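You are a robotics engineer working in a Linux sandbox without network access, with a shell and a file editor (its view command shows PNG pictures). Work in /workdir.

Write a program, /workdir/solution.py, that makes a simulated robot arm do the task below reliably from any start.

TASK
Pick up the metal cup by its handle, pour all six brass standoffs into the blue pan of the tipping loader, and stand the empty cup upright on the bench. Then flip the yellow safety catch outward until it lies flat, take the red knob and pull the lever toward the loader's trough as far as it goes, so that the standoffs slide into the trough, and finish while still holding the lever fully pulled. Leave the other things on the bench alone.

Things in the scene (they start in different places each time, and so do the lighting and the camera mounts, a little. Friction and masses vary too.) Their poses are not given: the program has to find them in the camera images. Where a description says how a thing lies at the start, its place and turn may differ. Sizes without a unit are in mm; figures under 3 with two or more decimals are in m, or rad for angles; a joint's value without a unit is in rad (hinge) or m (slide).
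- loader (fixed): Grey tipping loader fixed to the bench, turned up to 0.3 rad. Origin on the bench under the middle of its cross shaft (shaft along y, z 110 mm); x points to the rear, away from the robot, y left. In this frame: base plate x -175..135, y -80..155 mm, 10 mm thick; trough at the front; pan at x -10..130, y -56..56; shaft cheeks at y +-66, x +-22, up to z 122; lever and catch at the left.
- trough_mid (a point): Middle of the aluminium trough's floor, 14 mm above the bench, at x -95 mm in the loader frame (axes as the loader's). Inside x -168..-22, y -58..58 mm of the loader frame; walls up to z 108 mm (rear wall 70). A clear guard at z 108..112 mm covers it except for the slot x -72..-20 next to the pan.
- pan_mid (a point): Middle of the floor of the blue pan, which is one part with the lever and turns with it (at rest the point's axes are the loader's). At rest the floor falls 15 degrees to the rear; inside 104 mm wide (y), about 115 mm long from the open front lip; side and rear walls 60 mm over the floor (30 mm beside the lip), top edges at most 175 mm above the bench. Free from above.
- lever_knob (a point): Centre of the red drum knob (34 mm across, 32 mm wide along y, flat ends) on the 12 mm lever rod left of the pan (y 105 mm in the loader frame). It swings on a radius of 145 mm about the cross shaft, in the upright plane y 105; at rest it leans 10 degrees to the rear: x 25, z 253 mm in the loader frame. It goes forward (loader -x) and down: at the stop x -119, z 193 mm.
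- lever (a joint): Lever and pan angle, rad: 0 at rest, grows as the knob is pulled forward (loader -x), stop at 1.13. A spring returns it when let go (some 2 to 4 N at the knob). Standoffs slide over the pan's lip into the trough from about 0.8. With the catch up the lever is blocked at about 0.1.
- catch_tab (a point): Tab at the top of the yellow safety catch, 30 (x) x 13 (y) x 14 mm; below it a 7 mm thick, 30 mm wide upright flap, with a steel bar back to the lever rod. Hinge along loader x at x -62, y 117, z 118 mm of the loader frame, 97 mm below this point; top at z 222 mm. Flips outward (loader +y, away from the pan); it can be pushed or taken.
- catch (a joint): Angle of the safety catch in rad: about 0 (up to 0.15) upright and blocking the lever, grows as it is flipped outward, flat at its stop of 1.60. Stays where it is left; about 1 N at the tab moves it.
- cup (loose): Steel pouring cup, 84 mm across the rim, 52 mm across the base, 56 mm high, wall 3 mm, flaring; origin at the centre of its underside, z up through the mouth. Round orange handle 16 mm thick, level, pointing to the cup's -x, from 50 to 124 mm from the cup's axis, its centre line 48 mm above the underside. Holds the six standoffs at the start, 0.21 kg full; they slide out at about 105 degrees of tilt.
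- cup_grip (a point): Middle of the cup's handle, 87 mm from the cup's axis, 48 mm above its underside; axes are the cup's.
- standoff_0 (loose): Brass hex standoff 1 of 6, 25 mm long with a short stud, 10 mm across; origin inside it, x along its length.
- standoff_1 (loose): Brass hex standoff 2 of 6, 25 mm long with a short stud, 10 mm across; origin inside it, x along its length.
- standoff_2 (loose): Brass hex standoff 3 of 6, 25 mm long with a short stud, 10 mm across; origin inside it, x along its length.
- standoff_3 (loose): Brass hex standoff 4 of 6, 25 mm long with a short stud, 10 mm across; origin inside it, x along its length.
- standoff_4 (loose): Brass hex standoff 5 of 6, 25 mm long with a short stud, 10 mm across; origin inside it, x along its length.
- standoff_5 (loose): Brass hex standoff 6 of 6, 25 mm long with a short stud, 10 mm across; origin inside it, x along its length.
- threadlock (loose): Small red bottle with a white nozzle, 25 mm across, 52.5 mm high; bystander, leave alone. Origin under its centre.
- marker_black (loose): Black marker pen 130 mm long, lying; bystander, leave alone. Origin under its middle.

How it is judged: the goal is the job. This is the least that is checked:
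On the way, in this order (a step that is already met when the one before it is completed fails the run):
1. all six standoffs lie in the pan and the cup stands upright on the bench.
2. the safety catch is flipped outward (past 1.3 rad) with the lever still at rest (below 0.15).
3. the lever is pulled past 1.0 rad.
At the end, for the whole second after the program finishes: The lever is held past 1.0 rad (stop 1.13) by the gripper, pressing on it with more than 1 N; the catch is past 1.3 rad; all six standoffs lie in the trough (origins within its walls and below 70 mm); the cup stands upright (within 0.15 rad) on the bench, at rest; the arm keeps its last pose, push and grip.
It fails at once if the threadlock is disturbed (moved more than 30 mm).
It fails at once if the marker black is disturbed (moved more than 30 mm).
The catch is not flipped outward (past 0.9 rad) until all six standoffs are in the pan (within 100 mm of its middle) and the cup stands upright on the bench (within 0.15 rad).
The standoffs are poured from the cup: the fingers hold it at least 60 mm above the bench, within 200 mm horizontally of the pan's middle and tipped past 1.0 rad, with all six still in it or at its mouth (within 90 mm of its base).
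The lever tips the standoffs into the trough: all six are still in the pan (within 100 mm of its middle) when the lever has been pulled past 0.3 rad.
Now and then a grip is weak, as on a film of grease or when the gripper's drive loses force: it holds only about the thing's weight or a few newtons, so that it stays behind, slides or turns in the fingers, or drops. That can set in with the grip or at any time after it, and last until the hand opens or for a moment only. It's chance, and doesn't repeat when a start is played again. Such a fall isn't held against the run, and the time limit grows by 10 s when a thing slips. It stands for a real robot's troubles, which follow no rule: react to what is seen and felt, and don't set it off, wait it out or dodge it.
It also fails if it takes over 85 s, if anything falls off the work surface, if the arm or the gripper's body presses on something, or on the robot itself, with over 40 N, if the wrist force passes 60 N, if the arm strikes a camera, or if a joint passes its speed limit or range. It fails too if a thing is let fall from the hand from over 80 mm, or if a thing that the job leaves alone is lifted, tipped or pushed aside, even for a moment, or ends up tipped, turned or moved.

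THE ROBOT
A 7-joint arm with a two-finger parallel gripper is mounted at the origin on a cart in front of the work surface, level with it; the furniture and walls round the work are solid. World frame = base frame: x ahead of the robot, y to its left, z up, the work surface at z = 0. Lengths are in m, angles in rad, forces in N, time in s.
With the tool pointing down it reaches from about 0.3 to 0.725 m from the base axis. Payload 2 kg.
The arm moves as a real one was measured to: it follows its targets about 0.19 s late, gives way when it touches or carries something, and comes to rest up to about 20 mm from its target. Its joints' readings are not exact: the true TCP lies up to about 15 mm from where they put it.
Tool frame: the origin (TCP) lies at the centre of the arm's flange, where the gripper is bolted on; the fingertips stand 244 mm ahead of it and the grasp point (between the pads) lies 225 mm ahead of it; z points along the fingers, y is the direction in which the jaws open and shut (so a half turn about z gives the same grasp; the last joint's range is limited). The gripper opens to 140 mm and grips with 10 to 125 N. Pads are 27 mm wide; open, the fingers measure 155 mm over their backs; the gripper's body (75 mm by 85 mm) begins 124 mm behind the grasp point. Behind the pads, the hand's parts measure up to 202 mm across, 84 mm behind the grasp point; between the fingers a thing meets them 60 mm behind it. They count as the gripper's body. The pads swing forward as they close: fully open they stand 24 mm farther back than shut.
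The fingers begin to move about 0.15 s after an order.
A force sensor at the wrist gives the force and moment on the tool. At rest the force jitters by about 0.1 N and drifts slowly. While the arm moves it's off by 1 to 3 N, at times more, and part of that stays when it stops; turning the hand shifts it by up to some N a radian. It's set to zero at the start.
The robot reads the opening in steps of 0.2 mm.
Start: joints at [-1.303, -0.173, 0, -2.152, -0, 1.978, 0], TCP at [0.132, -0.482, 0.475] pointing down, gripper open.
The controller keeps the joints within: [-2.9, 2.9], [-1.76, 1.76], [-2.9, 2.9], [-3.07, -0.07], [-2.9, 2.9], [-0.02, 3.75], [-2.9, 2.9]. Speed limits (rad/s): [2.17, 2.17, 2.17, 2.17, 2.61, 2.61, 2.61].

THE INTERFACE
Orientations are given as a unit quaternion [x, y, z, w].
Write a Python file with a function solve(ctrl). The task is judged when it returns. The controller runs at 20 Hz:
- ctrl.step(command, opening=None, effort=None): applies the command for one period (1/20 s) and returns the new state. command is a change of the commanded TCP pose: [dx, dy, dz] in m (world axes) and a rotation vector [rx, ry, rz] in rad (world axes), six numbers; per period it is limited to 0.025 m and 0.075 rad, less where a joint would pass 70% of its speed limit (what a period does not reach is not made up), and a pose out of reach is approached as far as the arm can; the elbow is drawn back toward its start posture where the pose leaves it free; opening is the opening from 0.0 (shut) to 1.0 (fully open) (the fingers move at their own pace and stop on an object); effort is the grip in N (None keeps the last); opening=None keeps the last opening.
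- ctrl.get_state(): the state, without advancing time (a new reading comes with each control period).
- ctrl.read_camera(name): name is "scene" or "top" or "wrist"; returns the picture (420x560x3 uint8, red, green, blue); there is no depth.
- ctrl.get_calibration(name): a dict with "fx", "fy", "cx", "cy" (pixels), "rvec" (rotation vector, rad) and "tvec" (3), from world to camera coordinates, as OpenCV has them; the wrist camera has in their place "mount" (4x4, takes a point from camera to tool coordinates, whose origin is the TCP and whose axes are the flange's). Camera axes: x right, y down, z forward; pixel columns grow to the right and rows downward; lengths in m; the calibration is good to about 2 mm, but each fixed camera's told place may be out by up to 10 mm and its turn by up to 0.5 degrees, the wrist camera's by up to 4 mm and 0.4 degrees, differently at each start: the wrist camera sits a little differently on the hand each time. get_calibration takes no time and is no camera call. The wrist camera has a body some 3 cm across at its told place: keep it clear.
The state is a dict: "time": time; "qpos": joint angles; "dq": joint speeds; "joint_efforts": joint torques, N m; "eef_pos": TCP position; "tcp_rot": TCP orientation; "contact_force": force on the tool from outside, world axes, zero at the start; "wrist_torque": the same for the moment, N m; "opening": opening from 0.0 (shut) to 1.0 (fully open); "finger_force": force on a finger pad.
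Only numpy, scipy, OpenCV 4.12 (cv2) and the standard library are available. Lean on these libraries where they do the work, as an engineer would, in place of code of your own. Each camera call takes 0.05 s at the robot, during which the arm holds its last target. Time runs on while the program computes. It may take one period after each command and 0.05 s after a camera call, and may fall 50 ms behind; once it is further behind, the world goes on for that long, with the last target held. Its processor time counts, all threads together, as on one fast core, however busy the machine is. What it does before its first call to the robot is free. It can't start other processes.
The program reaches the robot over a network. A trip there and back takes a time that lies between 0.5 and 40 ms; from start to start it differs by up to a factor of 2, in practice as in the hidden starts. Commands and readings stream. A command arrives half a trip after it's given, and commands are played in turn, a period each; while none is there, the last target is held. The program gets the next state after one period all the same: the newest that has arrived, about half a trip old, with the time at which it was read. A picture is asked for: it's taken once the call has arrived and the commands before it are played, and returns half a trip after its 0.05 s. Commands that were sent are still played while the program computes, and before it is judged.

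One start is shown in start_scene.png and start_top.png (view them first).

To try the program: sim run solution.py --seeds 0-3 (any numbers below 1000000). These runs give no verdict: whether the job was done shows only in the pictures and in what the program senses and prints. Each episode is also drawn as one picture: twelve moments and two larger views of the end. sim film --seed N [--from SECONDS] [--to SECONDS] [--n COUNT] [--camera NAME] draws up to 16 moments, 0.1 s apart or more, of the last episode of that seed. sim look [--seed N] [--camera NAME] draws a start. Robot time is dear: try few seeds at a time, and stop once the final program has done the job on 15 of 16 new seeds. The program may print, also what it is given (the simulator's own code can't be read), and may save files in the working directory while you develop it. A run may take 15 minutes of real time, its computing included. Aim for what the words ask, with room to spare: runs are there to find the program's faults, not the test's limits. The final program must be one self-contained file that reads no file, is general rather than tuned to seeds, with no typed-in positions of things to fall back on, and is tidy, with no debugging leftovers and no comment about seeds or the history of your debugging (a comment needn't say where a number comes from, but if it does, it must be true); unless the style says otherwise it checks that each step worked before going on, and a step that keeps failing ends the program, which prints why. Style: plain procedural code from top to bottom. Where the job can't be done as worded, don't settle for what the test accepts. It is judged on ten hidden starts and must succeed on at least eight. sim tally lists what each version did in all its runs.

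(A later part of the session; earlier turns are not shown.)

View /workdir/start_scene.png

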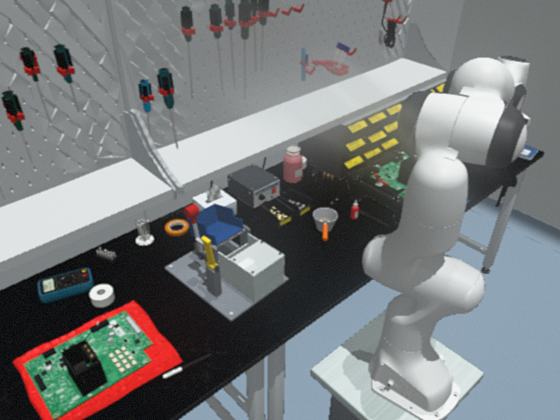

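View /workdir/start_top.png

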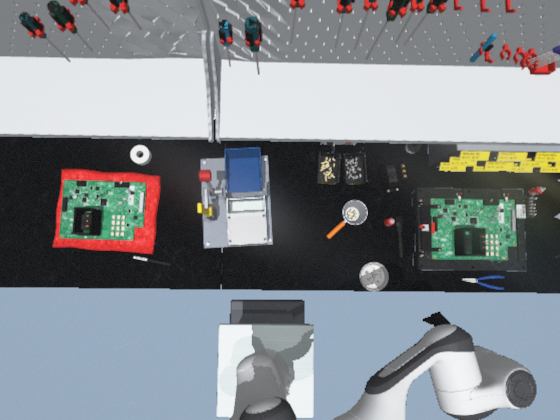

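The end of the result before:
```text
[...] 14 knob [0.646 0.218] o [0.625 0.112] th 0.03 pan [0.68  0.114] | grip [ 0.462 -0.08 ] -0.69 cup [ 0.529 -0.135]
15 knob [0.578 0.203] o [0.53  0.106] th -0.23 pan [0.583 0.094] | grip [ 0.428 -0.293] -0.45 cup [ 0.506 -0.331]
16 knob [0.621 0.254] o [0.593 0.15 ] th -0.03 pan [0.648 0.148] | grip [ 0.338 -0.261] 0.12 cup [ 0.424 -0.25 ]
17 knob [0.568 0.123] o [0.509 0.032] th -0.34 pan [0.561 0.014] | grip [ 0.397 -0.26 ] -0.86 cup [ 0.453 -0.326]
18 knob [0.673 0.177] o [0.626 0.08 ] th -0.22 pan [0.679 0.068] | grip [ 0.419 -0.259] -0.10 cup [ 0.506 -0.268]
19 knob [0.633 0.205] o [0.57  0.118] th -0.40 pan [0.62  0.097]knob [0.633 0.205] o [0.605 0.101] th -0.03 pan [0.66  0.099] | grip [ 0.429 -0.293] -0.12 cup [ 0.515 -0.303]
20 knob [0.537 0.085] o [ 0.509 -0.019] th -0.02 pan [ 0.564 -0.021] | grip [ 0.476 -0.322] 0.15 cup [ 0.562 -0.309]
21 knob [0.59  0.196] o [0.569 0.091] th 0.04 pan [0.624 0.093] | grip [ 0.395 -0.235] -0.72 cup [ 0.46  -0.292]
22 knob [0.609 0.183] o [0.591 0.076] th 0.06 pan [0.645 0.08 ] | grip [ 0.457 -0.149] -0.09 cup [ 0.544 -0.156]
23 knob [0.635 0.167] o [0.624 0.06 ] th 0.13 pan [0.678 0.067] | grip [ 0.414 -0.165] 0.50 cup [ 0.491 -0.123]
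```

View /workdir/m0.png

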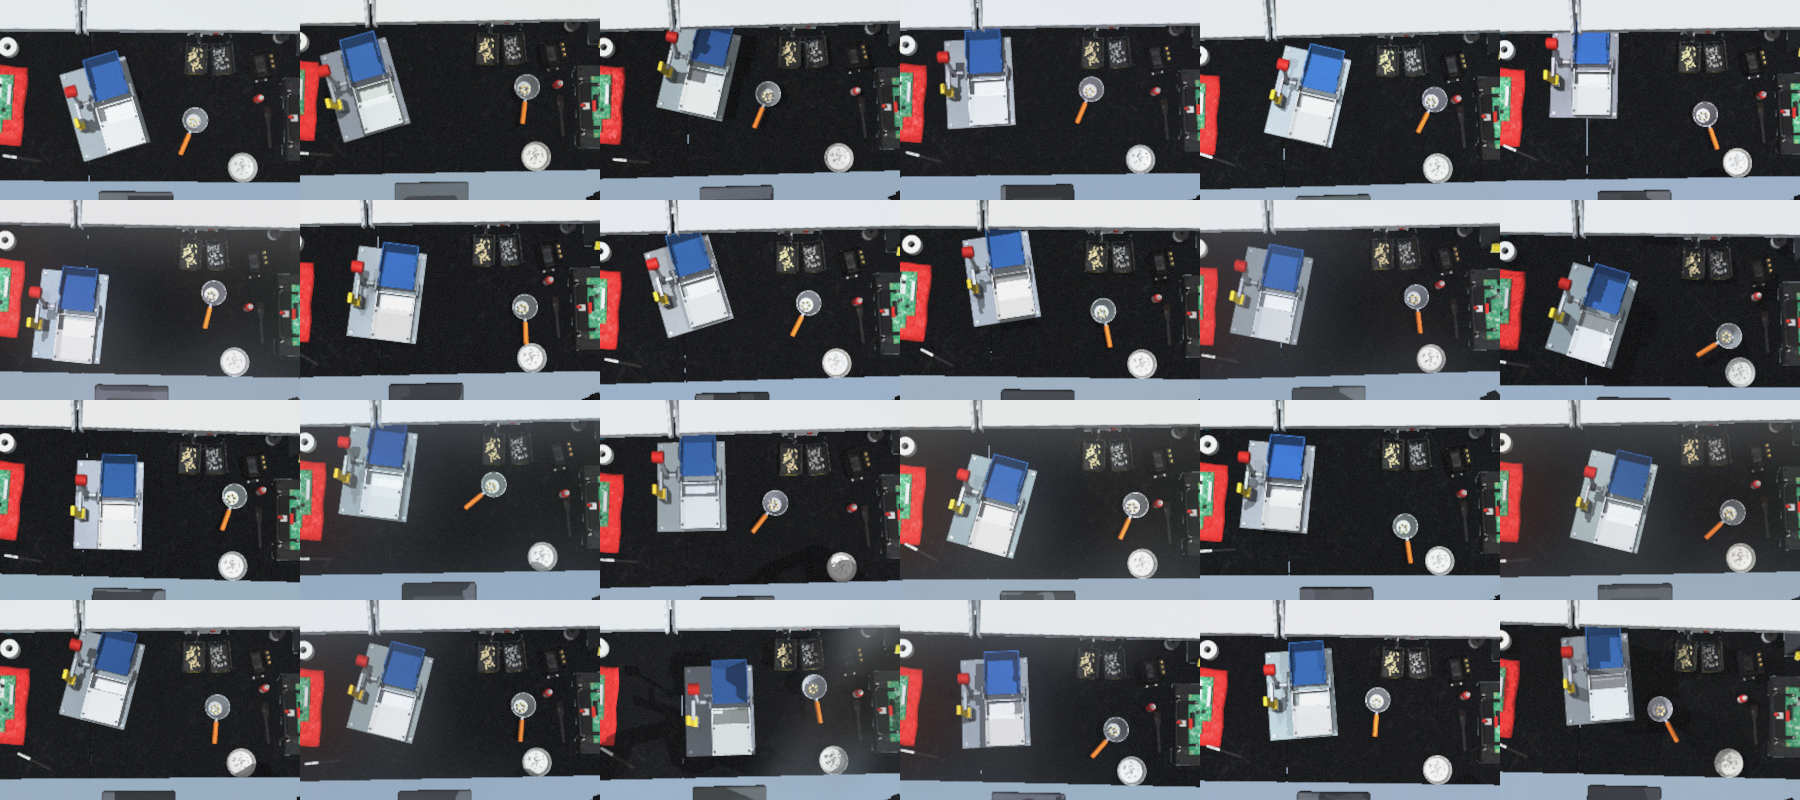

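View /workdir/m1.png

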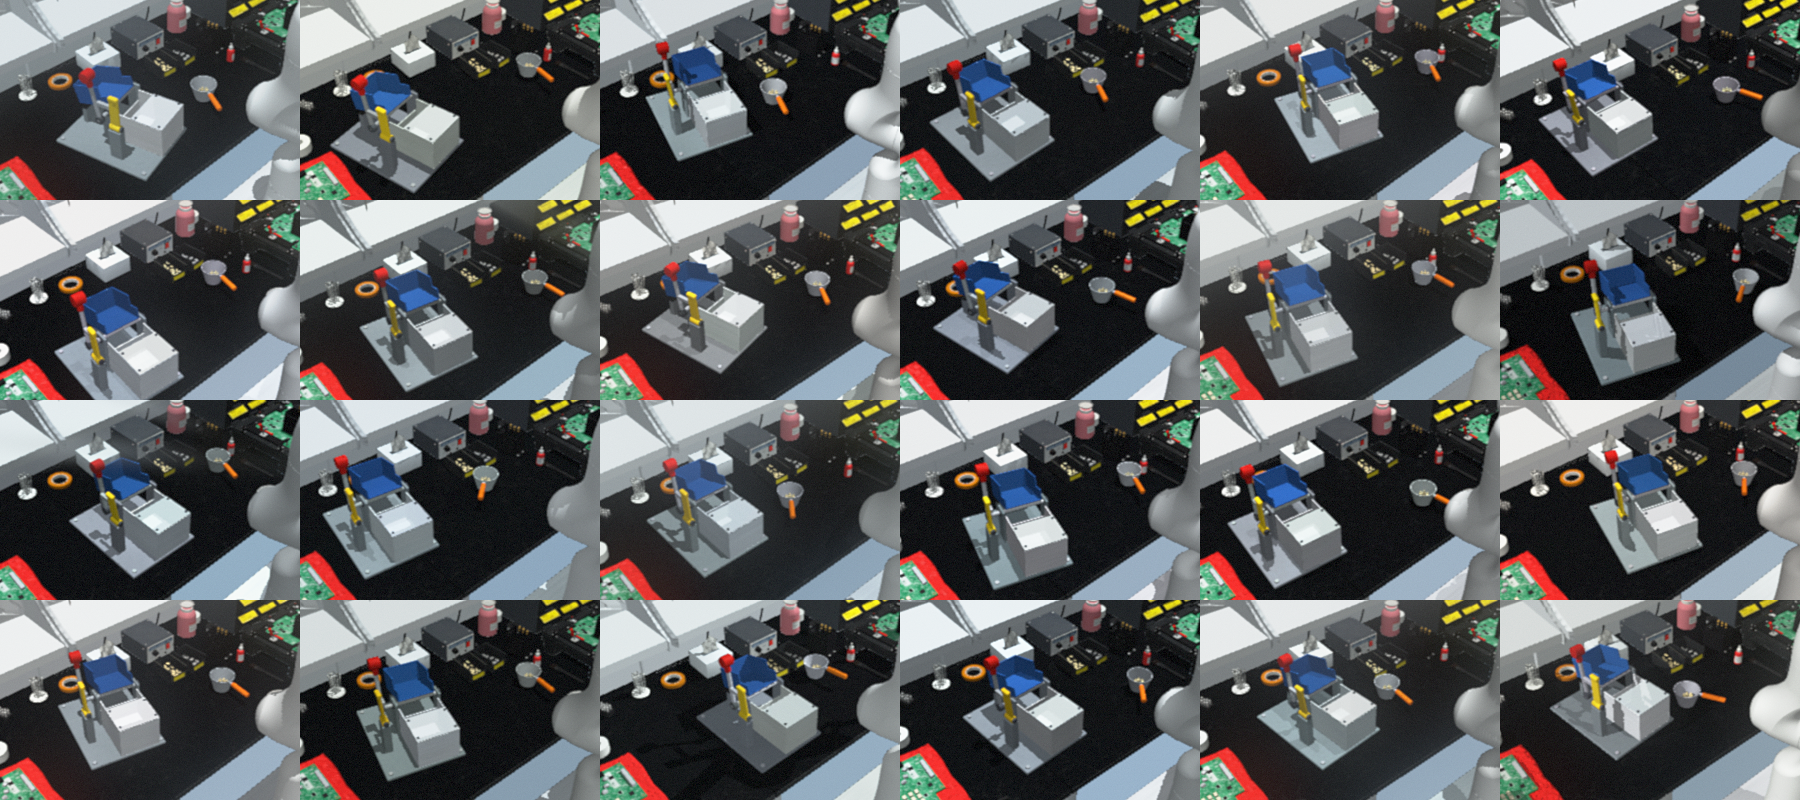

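```bash
cd /workdir; cat > geo2.py <<'E'
import pickle,cv2,numpy as np
from scipy.ndimage import map_coordinates
Ds=[pickle.load(open(f'st/s{s}.pkl','rb')) for s in range(24)]
def proj(c,P):
    R=cv2.Rodrigues(c['rvec'])[0];q=P@R.T+c['tvec'];return q[:,:2]/q[:,2:]*c['fx']+[c['cx'],c['cy']]
def prof(D,n,xs,zs,ys):
    g=D['im'][n].mean(2);o=[]
    for x,z in zip(xs,zs):
        uv=proj(D['cal'][n],np.c_[np.full(len(ys),x),ys,np.full(len(ys),z)]);o.append(np.median(map_coordinates(g,uv.T[::-1],order=1)))
    return np.array(o)
np.set_printoptions(linewidth=200)
for ys in (np.linspace(-.15,.1,30),np.linspace(.2,.45,30)):
  xs=np.arange(.68,.75,.004)
  print(xs.round(3));print('top z=.28',np.mean([prof(D,'top',xs,xs*0+.28,ys) for D in Ds],0).round())
  zs=np.arange(.2,.32,.004)
  print(zs.round(3));print('scene x=.715',np.mean([prof(D,'scene',zs*0+.715,zs,ys) for D in Ds],0).round())
  print(prof(Ds[0],'scene',zs*0+.715,zs,ys).round())
E
python3 geo2.py
```

```text
[0.68  0.684 0.688 0.692 0.696 0.7   0.704 0.708 0.712 0.716 0.72  0.724 0.728 0.732 0.736 0.74  0.744 0.748]
top z=.28 [ 39.  39.  39.  42.  51.  64. 104. 133. 175. 203. 217. 231. 232. 232. 232. 232. 232. 232.]
[0.2   0.204 0.208 0.212 0.216 0.22  0.224 0.228 0.232 0.236 0.24  0.244 0.248 0.252 0.256 0.26  0.264 0.268 0.272 0.276 0.28  0.284 0.288 0.292 0.296 0.3   0.304 0.308 0.312 0.316]
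scene x=.715 [105. 107. 108. 110. 111. 114. 118. 121. 126. 129. 131. 134. 136. 141. 150. 163. 176. 187. 199. 212. 222. 228. 231. 231. 231. 231. 231. 231. 231. 231.]
[130. 132. 133. 130. 126. 132. 136. 139. 141. 141. 141. 141. 140. 142. 176. 219. 228. 227. 227. 227. 227. 227. 227. 227. 227. 227. 227. 227. 227. 227.]
[0.68  0.684 0.688 0.692 0.696 0.7   0.704 0.708 0.712 0.716 0.72  0.724 0.728 0.732 0.736 0.74  0.744 0.748]
top z=.28 [ 40.  39.  39.  42.  48.  64.  98. 130. 166. 201. 213. 228. 232. 232. 232. 232. 232. 232.]
[0.2   0.204 0.208 0.212 0.216 0.22  0.224 0.228 0.232 0.236 0.24  0.244 0.248 0.252 0.256 0.26  0.264 0.268 0.272 0.276 0.28  0.284 0.288 0.292 0.296 0.3   0.304 0.308 0.312 0.316]
scene x=.715 [118. 122. 128. 131. 132. 132. 132. 132. 133. 134. 134. 135. 136. 139. 144. 156. 170. 185. 201. 214. 221. 229. 231. 231. 231. 231. 231. 231. 231. 231.]
[134. 134. 134. 135. 135. 135. 135. 135. 138. 140. 140. 140. 140. 140. 141. 176. 221. 227. 227. 227. 226. 227. 226. 227. 227. 227. 227. 227. 227. 227.]
```

```bash
cd /workdir; cat > kin.py <<'E'
import numpy as np
from scipy.spatial.transform import Rotation as Rot
A=[0,0,0,.0825,-.0825,0,.088];Dd=[.333,0,.316,0,.384,0,.107];AL=np.array([0,-1,1,1,-1,1,1])*np.pi/2
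LO=np.array([-2.9,-1.76,-2.9,-3.07,-2.9,-.02,-2.9]);HI=np.array([2.9,1.76,2.9,-.07,2.9,3.75,2.9])
Q0=np.array([-1.303,-0.173,0,-2.152,0,1.978,0])
def fk(q):
    T=np.eye(4);o=[]
    for a,d,al,t in zip(A,Dd,AL,q):
        c,s,ca,sa=np.cos(t),np.sin(t),np.cos(al),np.sin(al)
        T=T@np.array([[c,-s,0,a],[s*ca,c*ca,-sa,-d*sa],[s*sa,c*sa,ca,d*ca],[0,0,0,1]]);o.append(T)
    return o
def ik(q,p,R,k=.05,it=3):
    for i in range(it):
        F=fk(q);T=F[-1]
        J=np.array([np.r_[np.cross(f[:3,2],T[:3,3]-f[:3,3]),f[:3,2]] for f in F]).T
        e=np.r_[p-T[:3,3],Rot.from_matrix(R@T[:3,:3].T).as_rotvec()]
        Ji=J.T@np.linalg.inv(J@J.T+1e-4*np.eye(6))
        q=np.clip(q+Ji@e+(k*(np.eye(7)-Ji@J)@(Q0-q) if i==0 else 0),LO,HI)
    return q
if __name__=='__main__':
    import pickle
    L=pickle.load(open('d_0.pkl','rb'))['log']
    for p,qq,s in L[::40]:
        T=fk(s['qpos'])[-1];print(T[:3,3]-s['eef_pos'],Rot.from_matrix(T[:3,:3].T@Rot.from_quat(s['tcp_rot']).as_matrix()).as_rotvec())
    for k in (0,.01,.02,.05,.1,.2):
        q=Q0.copy();o=[]
        for i,(p,qq,s) in enumerate(L):
            q=ik(q,p,Rot.from_quat(qq).as_matrix(),k)
            if i in(30,59,80,109,159): o.append((q[2].round(2),s['qpos'][2].round(2)))
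        print(k,np.array(o).T)
E
python3 kin.py
```

```text
[-3.21558419e-08  1.16512684e-07 -3.39997852e-05] [ 1.76086497e-15 -7.58938657e-17 -1.24252623e-16]
[ 3.52511488e-07 -7.10386738e-07 -3.39907500e-05] [ 1.48585519e-15  9.01294485e-16 -3.57372252e-16]
[ 1.99425474e-07 -5.64965781e-08 -3.39993682e-05] [ 1.52565785e-15  7.10583526e-16 -4.30241533e-16]
[ 9.29095330e-07  5.51689853e-07 -3.39828254e-05] [ 1.69178700e-15 -3.62034337e-17 -4.70895407e-16]
0 [[0.25 0.29 0.47 0.53 0.68]
 [0.17 0.16 0.24 0.22 0.2 ]]
0.01 [[0.24 0.28 0.46 0.52 0.65]
 [0.17 0.16 0.24 0.22 0.2 ]]
0.02 [[0.24 0.28 0.46 0.51 0.64]
 [0.17 0.16 0.24 0.22 0.2 ]]
0.05 [[0.24 0.28 0.45 0.5  0.62]
 [0.17 0.16 0.24 0.22 0.2 ]]
0.1 [[0.24 0.28 0.44 0.49 0.61]
 [0.17 0.16 0.24 0.22 0.2 ]]
0.2 [[0.24 0.28 0.44 0.49 0.61]
 [0.17 0.16 0.24 0.22 0.2 ]]
```

```bash
cd /workdir; sed -i 's/@(Q0-q) if/@((Q0-q)*W) if/; s/^def fk/W=np.array([0,0,1,0,0,0,0.])\ndef fk/' kin.py; python3 kin.py | tail -12; sed -i 's/^W=.*/W=np.array([0,1,1,1,1,1,0.])/' kin.py; python3 kin.py | tail -12
```

```text
0 [[0.25 0.29 0.47 0.53 0.68]
 [0.17 0.16 0.24 0.22 0.2 ]]
0.01 [[0.23 0.24 0.41 0.44 0.54]
 [0.17 0.16 0.24 0.22 0.2 ]]
0.02 [[0.22 0.21 0.37 0.37 0.42]
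 [0.17 0.16 0.24 0.22 0.2 ]]
0.05 [[0.19 0.13 0.28 0.22 0.2 ]
 [0.17 0.16 0.24 0.22 0.2 ]]
0.1 [[0.15 0.06 0.2  0.1  0.08]
 [0.17 0.16 0.24 0.22 0.2 ]]
0.2 [[0.1  0.01 0.14 0.03 0.02]
 [0.17 0.16 0.24 0.22 0.2 ]]
0 [[0.25 0.29 0.47 0.53 0.68]
 [0.17 0.16 0.24 0.22 0.2 ]]
0.01 [[0.23 0.24 0.4  0.41 0.48]
 [0.17 0.16 0.24 0.22 0.2 ]]
0.02 [[0.22 0.2  0.35 0.32 0.34]
 [0.17 0.16 0.24 0.22 0.2 ]]
0.05 [[0.19 0.11 0.25 0.17 0.14]
 [0.17 0.16 0.24 0.22 0.2 ]]
0.1 [[0.14 0.05 0.18 0.07 0.06]
 [0.17 0.16 0.24 0.22 0.2 ]]
0.2 [[0.09 0.01 0.12 0.01 0.03]
 [0.17 0.16 0.24 0.22 0.2 ]]
```

```bash
cd /workdir; sed -i 's/^W=.*/W=np.array([0,0,1,0,0,0,0.])/' kin.py; cat > plan.py <<'E'
from kin import *
import itertools
rad=np.radians
DOWN=np.diag([1,-1,-1.])
def Rx(a):return Rot.from_rotvec([a,0,0]).as_matrix()
def Ry(a):return Rot.from_rotvec([0,a,0]).as_matrix()
def Rz(a):return Rot.from_rotvec([0,0,a]).as_matrix()
def seg(a,b,n):
    rv=Rot.from_matrix(b[1]@a[1].T).as_rotvec()
    return [(a[0]+(b[0]-a[0])*u,Rot.from_rotvec(rv*u).as_matrix()@a[1]) for u in np.linspace(0,1,n+1)[1:]]
def run(cup,cy,lo,ly,al,rho,sig,psi,tmax=122,verbose=False):
    G=Rx(-rho)@Ry(-al)@DOWN; g=np.array([-.087,0,.048])
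    def tool(pc,Rc): R=Rc@G; return (pc+Rc@g-R[:,2]*.225,R)
    T=fk(Q0)[-1];P=[(T[:3,3],T[:3,:3])]
    pc=np.r_[cup,0]
    P+=seg(P[-1],tool(pc+[0,0,.12],Rz(cy)),25);P+=seg(P[-1],tool(pc,Rz(cy)),12);i0=len(P)
    P+=seg(P[-1],tool(pc+[0,0,.15],Rz(cy)),10)
    az=-np.pi/2+psi;lip=np.array([.042*np.cos(sig),-.042*np.sin(sig),.056]);tg=np.r_[lo,0]+Rz(ly)@[.04,0.0,.185]
    def pour(t): Rc=Rz(az)@Ry(t)@Rz(sig);return tool(tg-Rc@lip,Rc)
    P+=seg(P[-1],pour(rad(65)),20);i1=len(P)
    P+=[pour(rad(t)) for t in np.linspace(65,tmax,20)]
    q=Q0.copy();Q=[];err=0;sh=9;zz=9
    for p,R in P:
        q=ik(q,p,R,.1,2);Q.append(q);F=fk(q);err=max(err,np.linalg.norm(F[-1][:3,3]-p))
        pts=[(F[5][:3,3],.07),(F[6][:3,3],.05),(F[6][:3,3]-R[:,2]*.107,.06),(F[6][:3,3]-R[:,2]*.17,.05),(p+R[:,2]*.07,.05),(p+R@[0,.06,.141],.022),(p+R@[0,-.06,.141],.022),(p+R@[0,0,.235],.02),(p+R@[-.07,.012,.02],.02)]
        for c,r in pts:
            sh=min(sh,np.hypot(max(.712-c[0],0),max(c[2]-.266,.24-c[2],0))-r)
        zz=min(zz,F[5][2,3],(F[6][:3,3]-R[:,2]*.17)[2])
    Q=np.array(Q);m=np.minimum(Q-LO,HI-Q).min(0)
    if verbose: print(Q[[i0-1,i1-1,-1]].round(2))
    rmin=np.hypot(*fk(Q[i0-1])[5][:2,3])
    return np.r_[m,sh,zz,rmin,-err]
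if __name__=='__main__':
  np.set_printoptions(linewidth=200,suppress=True,precision=2)
  cases=[((.43,-.2),-.3,(.48,.17),0),((.56,-.35),-1.,(.65,0),.3),((.49,-.12),.5,(.65,.17),-.3),((.43,-.34),.5,(.48,-.02),.3),((.56,-.13),-1,(.65,.08),0)]
  for al,rho,sig,psi in itertools.product((20,30),(0,15),(30,50,70),(0,20)):
    r=np.array([run(*c,rad(al),rad(rho),rad(sig),rad(psi)) for c in cases])
    print(al,rho,sig,psi,r.min(0))
E
python3 plan.py
```

```text
20 0 30 0 [ 1.6   0.86  2.18  0.    1.38  0.65  0.97  0.02  0.19  0.2  -0.  ]
20 0 30 20 [ 1.6   0.    2.18  0.    1.54  0.65  0.97 -0.06  0.16  0.2  -0.08]
20 0 50 0 [ 1.6   0.93  2.18  0.    1.29  0.65  0.97  0.05  0.15  0.2  -0.  ]
20 0 50 20 [ 1.6   0.42  2.18  0.    1.51  0.65  0.97 -0.01  0.15  0.2  -0.  ]
20 0 70 0 [ 1.6   0.92  2.18  0.    1.21  0.65  0.97  0.08  0.09  0.2  -0.  ]
20 0 70 20 [ 1.6   0.54  2.18  0.    1.46  0.65  0.97  0.03  0.09  0.2  -0.  ]
20 15 30 0 [ 1.6   0.65  2.18  0.    1.6   0.53  0.57 -0.01  0.24  0.2  -0.02]
20 15 30 20 [ 0.88  0.    0.56  0.    1.37  0.32  0.57 -0.06  0.18  0.2  -0.74]
20 15 50 0 [ 1.6   0.9   2.18  0.    1.49  0.53  0.57  0.05  0.22  0.2  -0.02]
20 15 50 20 [ 1.6   0.    2.11  0.    1.67  0.53  0.57 -0.06  0.16  0.2  -0.09]
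20 15 70 0 [ 1.6   0.9   2.18  0.    1.36  0.53  0.57  0.08  0.18  0.2  -0.02]
20 15 70 20 [ 1.6   0.51  2.18  0.    1.61  0.53  0.57 -0.    0.18  0.2  -0.02]
30 0 30 0 [ 1.6   0.75  1.88  0.    1.4   0.26  0.72  0.03  0.25  0.2  -0.08]
30 0 30 20 [ 1.6   0.33  1.88  0.    1.56  0.26  0.72 -0.05  0.25  0.2  -0.08]
30 0 50 0 [ 1.6   0.74  1.88  0.    1.23  0.26  0.72  0.06  0.2   0.2  -0.08]
30 0 50 20 [ 1.6   0.71  1.88  0.    1.51  0.26  0.72  0.02  0.2   0.2  -0.08]
30 0 70 0 [ 1.6   0.75  1.88  0.    1.08  0.26  0.72  0.08  0.13  0.2  -0.08]
30 0 70 20 [ 1.6   0.75  1.88  0.    1.4   0.26  0.72  0.05  0.13  0.2  -0.08]
30 15 30 0 [ 1.6   0.69  1.95  0.    1.05  0.25  0.1   0.03  0.3   0.2  -0.12]
30 15 30 20 [ 1.6   0.    1.91  0.    1.05  0.25  0.1  -0.05  0.18  0.2  -0.18]
30 15 50 0 [ 1.6   0.69  1.95  0.    1.05  0.25  0.1   0.07  0.26  0.2  -0.12]
30 15 50 20 [ 1.6   0.51  1.95  0.    1.05  0.25  0.1  -0.03  0.26  0.2  -0.12]
30 15 70 0 [ 1.6   0.69  1.95  0.    1.05  0.25  0.1   0.08  0.2   0.2  -0.12]
30 15 70 20 [ 1.6   0.69  1.95  0.    1.05  0.25  0.1   0.05  0.2   0.2  -0.12]
```

```bash
cd /workdir; cat > plan2.py <<'E'
from plan import *
np.set_printoptions(linewidth=200,suppress=True,precision=2)
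C=[((.474,-.198),-.42),((.477,-.25),.3),((.422,-.318),-1.01),((.424,-.25),.12),((.453,-.326),-.86),((.491,-.123),.5),((.529,-.135),-.69),((.42,-.12),-.3),((.42,-.2),-.4),((.45,-.15),-.3)]
for c,cy in C:
    for al,rho in ((0,20),(10,0),(10,15),(15,0),(20,0),(25,0)):
        print(c,cy,al,rho,run(c,cy,(.55,.12),0,rad(al),rad(rho),rad(45),0))
E
python3 plan2.py
```

```text
(0.474, -0.198) -0.42 0 20 [ 1.6   0.87  2.45  0.49  1.71  0.94  2.28  0.04  0.16  0.36 -0.  ]
(0.474, -0.198) -0.42 10 0 [ 1.6   1.05  2.63  0.25  1.48  0.93  2.67  0.13  0.11  0.28 -0.  ]
(0.474, -0.198) -0.42 10 15 [ 1.6   1.05  2.47  0.31  1.64  1.05  2.28  0.1   0.18  0.3  -0.  ]
(0.474, -0.198) -0.42 15 0 [ 1.6   1.14  2.63  0.17  1.46  0.79  2.68  0.14  0.14  0.26 -0.  ]
(0.474, -0.198) -0.42 20 0 [ 1.6   1.08  2.64  0.09  1.43  0.63  2.68  0.14  0.16  0.23 -0.  ]
(0.474, -0.198) -0.42 25 0 [ 1.6   1.01  2.65  0.02  1.42  0.45  2.63  0.15  0.19  0.21 -0.  ]
(0.477, -0.25) 0.3 0 20 [ 1.6   0.87  2.67  0.38  1.72  0.92  2.31  0.04  0.16  0.33 -0.  ]
(0.477, -0.25) 0.3 10 0 [ 1.6   1.05  2.72  0.51  1.5   1.07  1.68  0.13  0.11  0.36 -0.  ]
(0.477, -0.25) 0.3 10 15 [ 1.6   1.05  2.72  0.29  1.66  0.72  1.96  0.1   0.18  0.3  -0.  ]
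(0.477, -0.25) 0.3 15 0 [ 1.6   1.14  2.68  0.48  1.48  1.06  1.47  0.14  0.14  0.35 -0.  ]
(0.477, -0.25) 0.3 20 0 [ 1.6   1.23  2.64  0.45  1.46  1.06  1.25  0.14  0.16  0.35 -0.  ]
(0.477, -0.25) 0.3 25 0 [ 1.6   1.32  2.58  0.44  1.44  1.08  1.04  0.15  0.19  0.34 -0.  ]
(0.422, -0.318) -1.01 0 20 [ 1.6   0.87  2.55  0.68  1.72  0.95  2.01  0.04  0.16  0.42 -0.  ]
(0.422, -0.318) -1.01 10 0 [ 1.6   1.05  2.6   0.34  1.48  0.97  2.3   0.13  0.11  0.31 -0.  ]
(0.422, -0.318) -1.01 10 15 [ 1.6   1.05  2.5   0.51  1.64  1.07  1.9   0.1   0.18  0.36 -0.  ]
(0.422, -0.318) -1.01 15 0 [ 1.6   1.14  2.57  0.27  1.45  0.85  2.15  0.14  0.14  0.29 -0.  ]
(0.422, -0.318) -1.01 20 0 [ 1.6   1.21  2.36  0.2   1.43  0.74  1.94  0.14  0.16  0.27 -0.  ]
(0.422, -0.318) -1.01 25 0 [ 1.39  1.15  1.92  0.14  1.4   0.59  1.84  0.15  0.19  0.25 -0.  ]
(0.424, -0.25) 0.12 0 20 [ 1.6   0.87  2.62  0.24  1.72  0.95  2.45  0.04  0.16  0.28 -0.  ]
(0.424, -0.25) 0.12 10 0 [ 1.6   1.05  2.71  0.32  1.5   1.04  1.8   0.13  0.11  0.3  -0.  ]
(0.424, -0.25) 0.12 10 15 [ 1.6   1.05  2.7   0.13  1.65  0.71  2.15  0.1   0.18  0.24 -0.  ]
(0.424, -0.25) 0.12 15 0 [ 1.6   1.14  2.67  0.28  1.48  0.99  1.59  0.14  0.14  0.29 -0.  ]
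(0.424, -0.25) 0.12 20 0 [ 1.6   1.21  2.63  0.25  1.46  0.96  1.35  0.14  0.16  0.28 -0.  ]
(0.424, -0.25) 0.12 25 0 [ 1.6   1.16  2.57  0.22  1.44  0.96  1.1   0.15  0.19  0.28 -0.  ]
(0.453, -0.326) -0.86 0 20 [ 1.6   0.87  2.57  0.69  1.72  0.95  2.13  0.04  0.16  0.43 -0.  ]
(0.453, -0.326) -0.86 10 0 [ 1.6   1.05  2.63  0.41  1.48  0.97  2.5   0.13  0.11  0.33 -0.  ]
(0.453, -0.326) -0.86 10 15 [ 1.6   1.05  2.53  0.54  1.64  1.07  2.03  0.1   0.18  0.37 -0.  ]
(0.453, -0.326) -0.86 15 0 [ 1.6   1.14  2.61  0.33  1.46  0.83  2.37  0.14  0.14  0.31 -0.  ]
(0.453, -0.326) -0.86 20 0 [ 1.6   1.23  2.47  0.26  1.43  0.71  2.14  0.14  0.16  0.29 -0.  ]
(0.453, -0.326) -0.86 25 0 [ 1.18  1.23  1.8   0.19  1.4   0.54  2.04  0.15  0.19  0.27 -0.  ]
(0.491, -0.123) 0.5 0 20 [ 1.6   0.87  2.57  0.27  1.71  0.9   2.29  0.04  0.16  0.29 -0.  ]
(0.491, -0.123) 0.5 10 0 [ 1.6   1.05  2.77  0.39  1.49  1.05  1.69  0.13  0.11  0.33 -0.  ]
(0.491, -0.123) 0.5 10 15 [ 1.6   1.05  2.72  0.18  1.65  0.7   1.96  0.1   0.18  0.26 -0.  ]
(0.491, -0.123) 0.5 15 0 [ 1.6   1.14  2.75  0.36  1.47  1.04  1.48  0.14  0.14  0.32 -0.  ]
(0.491, -0.123) 0.5 20 0 [ 1.6   1.23  2.7   0.34  1.45  1.03  1.25  0.14  0.16  0.31 -0.  ]
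(0.491, -0.123) 0.5 25 0 [ 1.6   1.29  2.65  0.32  1.43  1.05  1.03  0.15  0.19  0.31 -0.  ]
(0.529, -0.135) -0.69 0 20 [ 1.6   0.87  2.39  0.57  1.71  0.94  1.95  0.04  0.16  0.45 -0.  ]
(0.529, -0.135) -0.69 10 0 [ 1.6   1.05  2.44  0.41  1.47  1.    2.17  0.13  0.11  0.33 -0.  ]
(0.529, -0.135) -0.69 10 15 [ 1.6   1.05  2.32  0.46  1.63  1.06  1.83  0.1   0.18  0.39 -0.  ]
(0.529, -0.135) -0.69 15 0 [ 1.6   1.14  2.39  0.35  1.44  0.9   2.    0.14  0.14  0.31 -0.  ]
(0.529, -0.135) -0.69 20 0 [ 1.6   1.12  2.26  0.28  1.42  0.8   1.76  0.14  0.16  0.3  -0.  ]
(0.529, -0.135) -0.69 25 0 [ 1.6   1.07  1.75  0.22  1.39  0.67  1.66  0.15  0.19  0.28 -0.  ]
(0.42, -0.12) -0.3 0 20 [ 1.6   0.87  2.4   0.27  1.7   0.93  2.32  0.04  0.16  0.29 -0.  ]
(0.42, -0.12) -0.3 10 0 [ 1.6   0.93  2.61  0.02  1.47  0.95  2.67  0.13  0.11  0.21 -0.  ]
(0.42, -0.12) -0.3 10 15 [ 1.6   0.91  2.41  0.06  1.63  1.01  2.45  0.1   0.18  0.22 -0.  ]
(0.42, -0.12) -0.3 15 0 [ 1.6   0.83  2.62  0.    1.45  0.83  2.65  0.14  0.14  0.2  -0.03]
(0.42, -0.12) -0.3 20 0 [ 1.6   0.71  2.61  0.    1.44  0.71  2.63  0.14  0.16  0.2  -0.08]
(0.42, -0.12) -0.3 25 0 [ 1.6   0.57  2.47  0.    1.42  0.63  2.53  0.15  0.19  0.19 -0.14]
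(0.42, -0.2) -0.4 0 20 [ 1.6   0.87  2.47  0.33  1.71  0.94  2.35  0.04  0.16  0.31 -0.  ]
(0.42, -0.2) -0.4 10 0 [ 1.6   1.05  2.68  0.11  1.48  0.93  2.67  0.13  0.11  0.23 -0.  ]
(0.42, -0.2) -0.4 10 15 [ 1.6   1.05  2.48  0.13  1.64  0.98  2.46  0.1   0.18  0.24 -0.  ]
(0.42, -0.2) -0.4 15 0 [ 1.6   0.96  2.69  0.02  1.46  0.8   2.65  0.14  0.14  0.21 -0.  ]
(0.42, -0.2) -0.4 20 0 [ 1.6   0.87  2.7   0.    1.44  0.64  2.58  0.14  0.16  0.2  -0.03]
(0.42, -0.2) -0.4 25 0 [ 1.6   0.77  2.65  0.    1.42  0.47  2.46  0.15  0.19  0.2  -0.07]
(0.45, -0.15) -0.3 0 20 [ 1.6   0.87  2.42  0.37  1.7   0.94  2.33  0.04  0.16  0.32 -0.  ]
(0.45, -0.15) -0.3 10 0 [ 1.6   1.05  2.63  0.13  1.48  0.93  2.67  0.13  0.11  0.24 -0.  ]
(0.45, -0.15) -0.3 10 15 [ 1.6   1.04  2.44  0.17  1.63  0.99  2.42  0.1   0.18  0.25 -0.  ]
(0.45, -0.15) -0.3 15 0 [ 1.6   1.    2.64  0.05  1.46  0.79  2.65  0.14  0.14  0.22 -0.  ]
(0.45, -0.15) -0.3 20 0 [ 1.6   0.91  2.65  0.    1.44  0.63  2.61  0.14  0.16  0.2  -0.01]
(0.45, -0.15) -0.3 25 0 [ 1.6   0.81  2.63  0.    1.42  0.45  2.49  0.15  0.19  0.2  -0.05]
```

```bash
cd /workdir; cat > probe.py <<'E'
import numpy as np, cv2, pickle, time, os, glob
from scipy.spatial.transform import Rotation as Rot
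def solve(ctrl):
    D={'cal':{n:ctrl.get_calibration(n) for n in ("scene","top","wrist")},'shots':[],'log':[]}
    s=ctrl.get_state()
    cmd=[s['eef_pos'].copy(),Rot.from_quat(s['tcp_rot'])]
    def shot(names=("wrist",)):
        for n in names: D['shots'].append((n,ctrl.read_camera(n),ctrl.get_state()))
    def move(p,R,T,op=None,wait=12):
        p0,R0=cmd; rv=(R*R0.inv()).as_rotvec(); n=int(T*20)
        for i in range(1,n+wait+1):
            u=min(1,i/n); u=u*u*(3-2*u)
            pi=p0+(np.array(p)-p0)*u; Ri=Rot.from_rotvec(rv*u)*R0
            s=ctrl.step(np.r_[pi-cmd[0],(Ri*cmd[1].inv()).as_rotvec()],op)
            cmd[:]=pi,Ri
            D['log'].append((pi,Ri.as_quat(),s))
        print(np.round((s['eef_pos']-p)*1000,1),np.round((Rot.from_quat(s['tcp_rot'])*R.inv()).as_rotvec(),3),s['contact_force'].round(2),s['wrist_torque'].round(3),s['qpos'].round(2))
    shot(("scene","top"))
    down=Rot.from_matrix(np.diag([1,-1,-1]))
    M=D['cal']['wrist']['mount']
    o=np.array([.645,.076,0]);Y=Rot.from_euler('z',-.25)
    def look(t,R,d,T):
        t=o+Y.apply(t); move(t-R.apply(M[:3,3]+M[:3,2]*d),R,T); shot()
    E=lambda p,y: Rot.from_euler('yz',[-p,y])*down
    look([0,.05,.18],E(.35,-.25),.40,2.5)
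    look([0,.07,.18],E(.2,-.25),.36,1)
    look([0,.05,.18],E(.6,.5),.38,2)
    look([0,.05,.18],E(1.0,.9),.40,2)
    look([0,.05,.18],E(.6,.2),.40,2)
    look([0,.05,.18],E(.7,-.9),.38,2.5)
    pickle.dump(D,open(f'd_2.pkl','wb'))
    ims=[s[1][:,:,::-1] for s in D['shots'][2:]]
    cv2.imwrite(f'm0.png',np.vstack([np.hstack(ims[i:i+3]) for i in range(0,6,3)]))
E
sim run probe.py --seeds 2
```

View /workdir/m0.png

```text
seed 2: ran (17.51 s, 0.07 s of it while the program computed)
  peaks (forces smoothed over 0.04 s; joint_speed as a share of its limit): {'wrist_N': 1.7, 'joint_speed': 0.59}
  printed:
    [-4.7 -2.6 -3.9] [-0.002  0.006  0.015] [-0.13  0.11  0.04] [0.119 0.668 0.   ] [-0.35 -0.22  0.64 -2.01 -0.05  2.14  0.55]
    [-2.5 -1.5 -5.1] [ 0.01 -0.01  0.02] [0.25 0.34 0.24] [ 0.025  0.406 -0.   ] [-0.06  0.1   0.38 -1.72 -0.15  1.99  0.59]
    [ 5.5  1.4 -2. ] [-0.006  0.026 -0.014] [-0.83  0.82  0.28] [-0.652  0.961 -0.003] [ 0.2  -0.41 -0.12 -2.47  0.33  2.57 -0.64]
    [-4.5  2.8 -2.9] [ 0.004  0.014 -0.014] [-0.97  0.2  -0.07] [-1.481  1.049 -0.012] [ 0.49 -0.39 -0.84 -2.52  0.99  2.35 -1.94]
    [ 0.3 -0.6 -6.9] [-0.001 -0.013  0.013] [-0.61  0.7   0.09] [-0.347  1.158 -0.018] [-0.09 -0.54  0.29 -2.57  0.31  2.65 -0.23]
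    [  1.8  -1.2 -10.1] [-0.011  0.01   0.016] [-0.13  0.55  0.55] [1.101 0.825 0.002] [-0.08  0.24  0.83 -1.78 -0.9   1.76  1.89]
seed 2 drawn, picture: /workdir/pics/film_28_2.png
1 run
```

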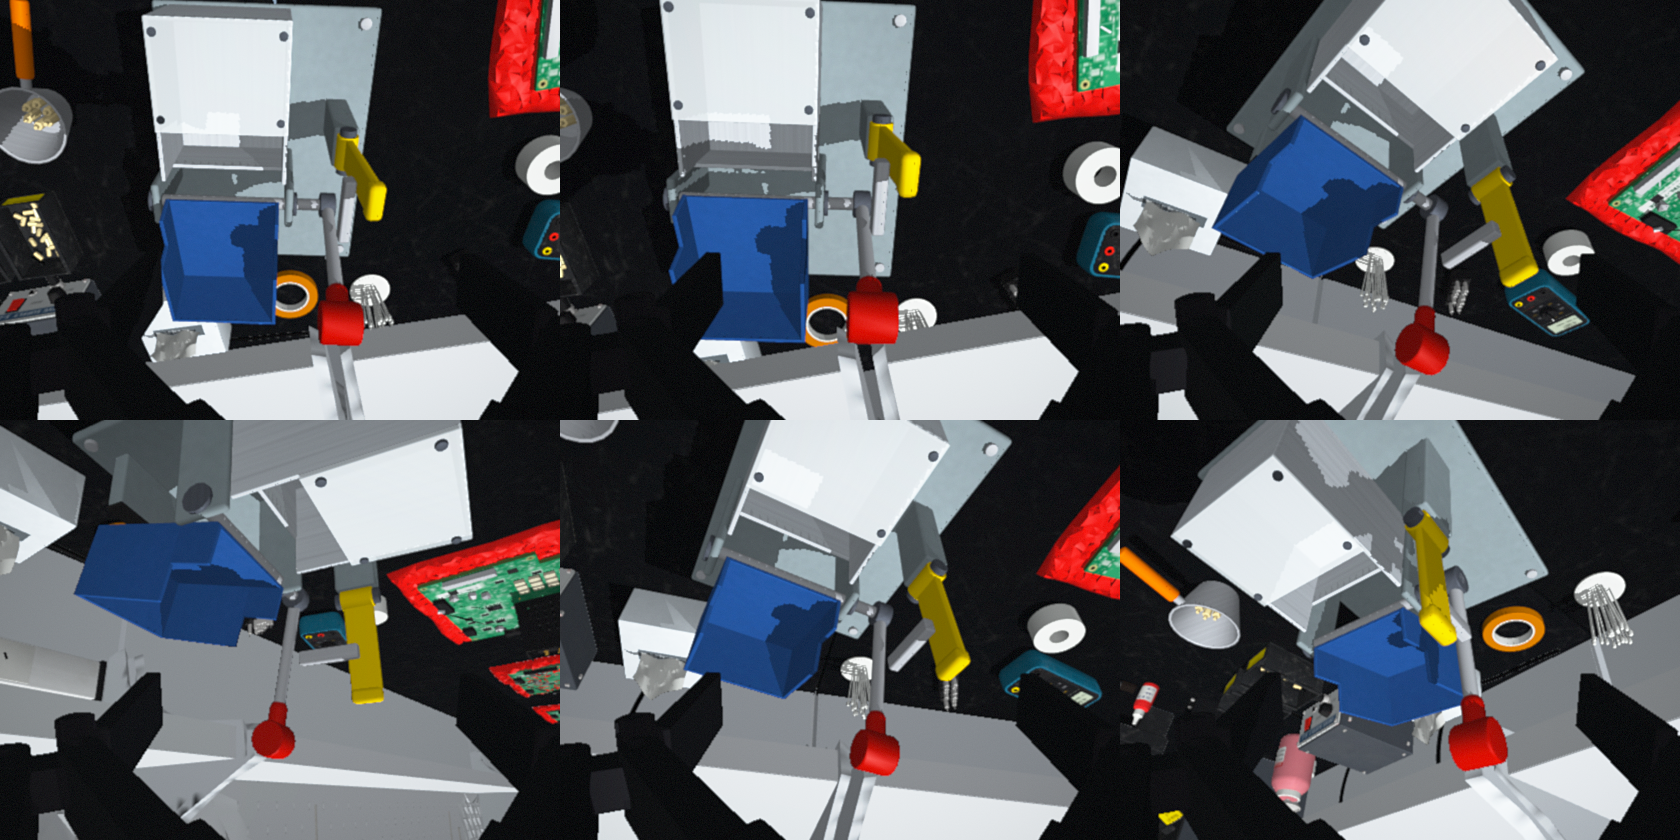

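```bash
cd /workdir; cat > fitm.py <<'E'
import pickle,cv2,numpy as np
from scipy.spatial.transform import Rotation as Rot
from scipy.optimize import least_squares
np.set_printoptions(linewidth=200,suppress=True,precision=1)
D=pickle.load(open('d_2.pkl','rb'));c=D['cal']['wrist']
a=np.linspace(0,2*np.pi,24,endpoint=False);DIR=np.array([np.cos(a),np.sin(a)])
def masks(im):
    h=cv2.cvtColor(im,cv2.COLOR_RGB2HSV)
    return [cv2.inRange(h,(102,130,45),(120,255,255)),cv2.inRange(h,(0,130,50),(5,255,255))|cv2.inRange(h,(172,130,50),(180,255,255)),cv2.inRange(h,(21,130,60),(34,255,255))]
def model(s,ca):
    pan=np.array([[x,y,z] for x,z in s[:10].reshape(5,2) for y in(-s[10],s[10])])
    kn=np.vstack([np.c_[17*DIR[0],np.full(24,y),145+17*DIR[1]] for y in(89,121)]+[np.c_[s[11]*DIR[0],105+s[11]*DIR[1],np.full(24,s[12])]])
    kn=Rot.from_euler('y',10,degrees=True).apply(kn)+[0,0,110]
    ct=np.vstack([[[x,y,z] for x in(-s[15],s[15]) for y in(-s[16],s[16]) for z in(90,s[17])]]+[np.c_[np.full(24,x),s[13]*DIR[0],s[13]*DIR[1]] for x in(-s[14],s[14])])
    ct=Rot.from_euler('x',-ca).apply(ct)+[-62,117,118]
    return [pan/1e3,kn/1e3,ct/1e3]
def proj(T,P):
    q=(P-T[:3,3])@T[:3,:3];return q[:,:2]/q[:,2:]*c['fx']+[c['cx'],c['cy']]
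s0=np.array([-5,120,108,90,125,150,40,172,3,150,55,8,115,7,15,15,6.5,104.])
def place(P,p): return Rot.from_euler('z',p[3]).apply(P)+p[:3]
p0=np.array([.645,.076,0,-.25]);V=[]
for n,im,st in D['shots'][2:]:
    T=np.eye(4);T[:3,:3]=Rot.from_quat(st['tcp_rot']).as_matrix();T[:3,3]=st['eef_pos'];T=T@c['mount'];S=[]
    for m,P in zip(masks(im),model(s0,0)):
        uv=proj(T,place(P,p0));hull=np.zeros_like(m);cv2.fillConvexPoly(hull,cv2.convexHull(uv.astype(np.int32)),1)
        m=cv2.morphologyEx(m,cv2.MORPH_OPEN,np.ones((3,3)))
        k,l=cv2.connectedComponents(m);i=np.bincount(l[(hull>0)&(l>0)]).argmax()
        S.append((np.argwhere(l==i)[:,::-1]@DIR).max(0)+.3)
    V.append((T,S,im))
def res(x):
    M=model(x[:18],x[18]);r=[]
    for i,(T,S,_) in enumerate(V):
        d=x[23+6*i:29+6*i];T2=T.copy();T2[:3,3]+=d[:3]/1e3;T2[:3,:3]=Rot.from_rotvec(d[3:]/1e3).as_matrix()@T[:3,:3]
        for P,s in zip(M,S): r.append((proj(T2,place(P,x[19:23]))@DIR).max(0)-s)
        r.append(d/[10,10,10,15,15,15])
    return np.concatenate(r+[(x[:18]-s0)/30])
o=least_squares(res,np.r_[s0,0.03,p0,np.zeros(36)],loss='soft_l1',x_scale='jac');x=o.x
print(x[:18],x[18:23]*1e3,np.median(abs(o.fun)));print(x[23:].reshape(6,6))
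ims=[]
for T,S,im in V:
    def r1(p): return np.concatenate([(proj(T,place(P,p))@DIR).max(0)-s for P,s in zip(model(x[:18],p[4]),S)])
    o=least_squares(r1,np.r_[p0,0],loss='soft_l1',x_scale=.01);print(o.x*1e3,place(np.array([.04,0,.16]),o.x)*1e3,np.percentile(abs(o.fun),[50,90]))
    im=im[:,:,::-1].copy()
    for P in model(x[:18],o.x[4]):
        for u in proj(T,place(P,o.x)): cv2.circle(im,u.round().astype(int),1,(0,255,0),-1)
    ims.append(im)
cv2.imwrite(f'm0.png',np.vstack([np.hstack(ims[i:i+3]) for i in range(0,6,3)]))
E
python3 fitm.py
```

View /workdir/m0.png

```text
[ -5.7 120.4 113.2  89.4 127.8 150.3  42.6 171.9  -0.9 151.4  55.7   6.5 111.1  10.5  14.8  13.5   5.7 102.7] [  97.   645.6   67.6    6.4 -273.8] 0.44838724801226704
[[  2.5   1.3   2.6   6.1  23.7  -2.3]
 [  1.5   1.9   1.8   4.5  19.4   0. ]
 [ -2.5  -0.9  -1.7   3.3   2.   -7.1]
 [  4.6  -4.1  -4.9  12.  -12.3   4.1]
 [ -2.4  -0.6  -1.3   2.2   7.6  -7. ]
 [ -3.5   2.2   3.2   6.3  29.    8.5]]
[ 652.1   64.1    9.2 -257.1  109.8] [690.8  53.9 169.2] [0.9 2.2]
[ 651.5   64.     5.7 -266.7  102.1] [690.1  53.5 165.7] [1.  3.1]
[ 648.4   68.9    8.1 -262.2  105.1] [687.   58.6 168.1] [0.4 1.5]
[ 641.1   69.     4.3 -272.1  117. ] [679.7  58.3 164.3] [0.6 1.4]
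[ 650.5   69.     9.8 -259.9  108. ] [689.2  58.8 169.8] [0.4 1.6]
[ 652.5   62.     9.6 -295.9   81.2] [690.7  50.3 169.6] [1.2 4.3]
```

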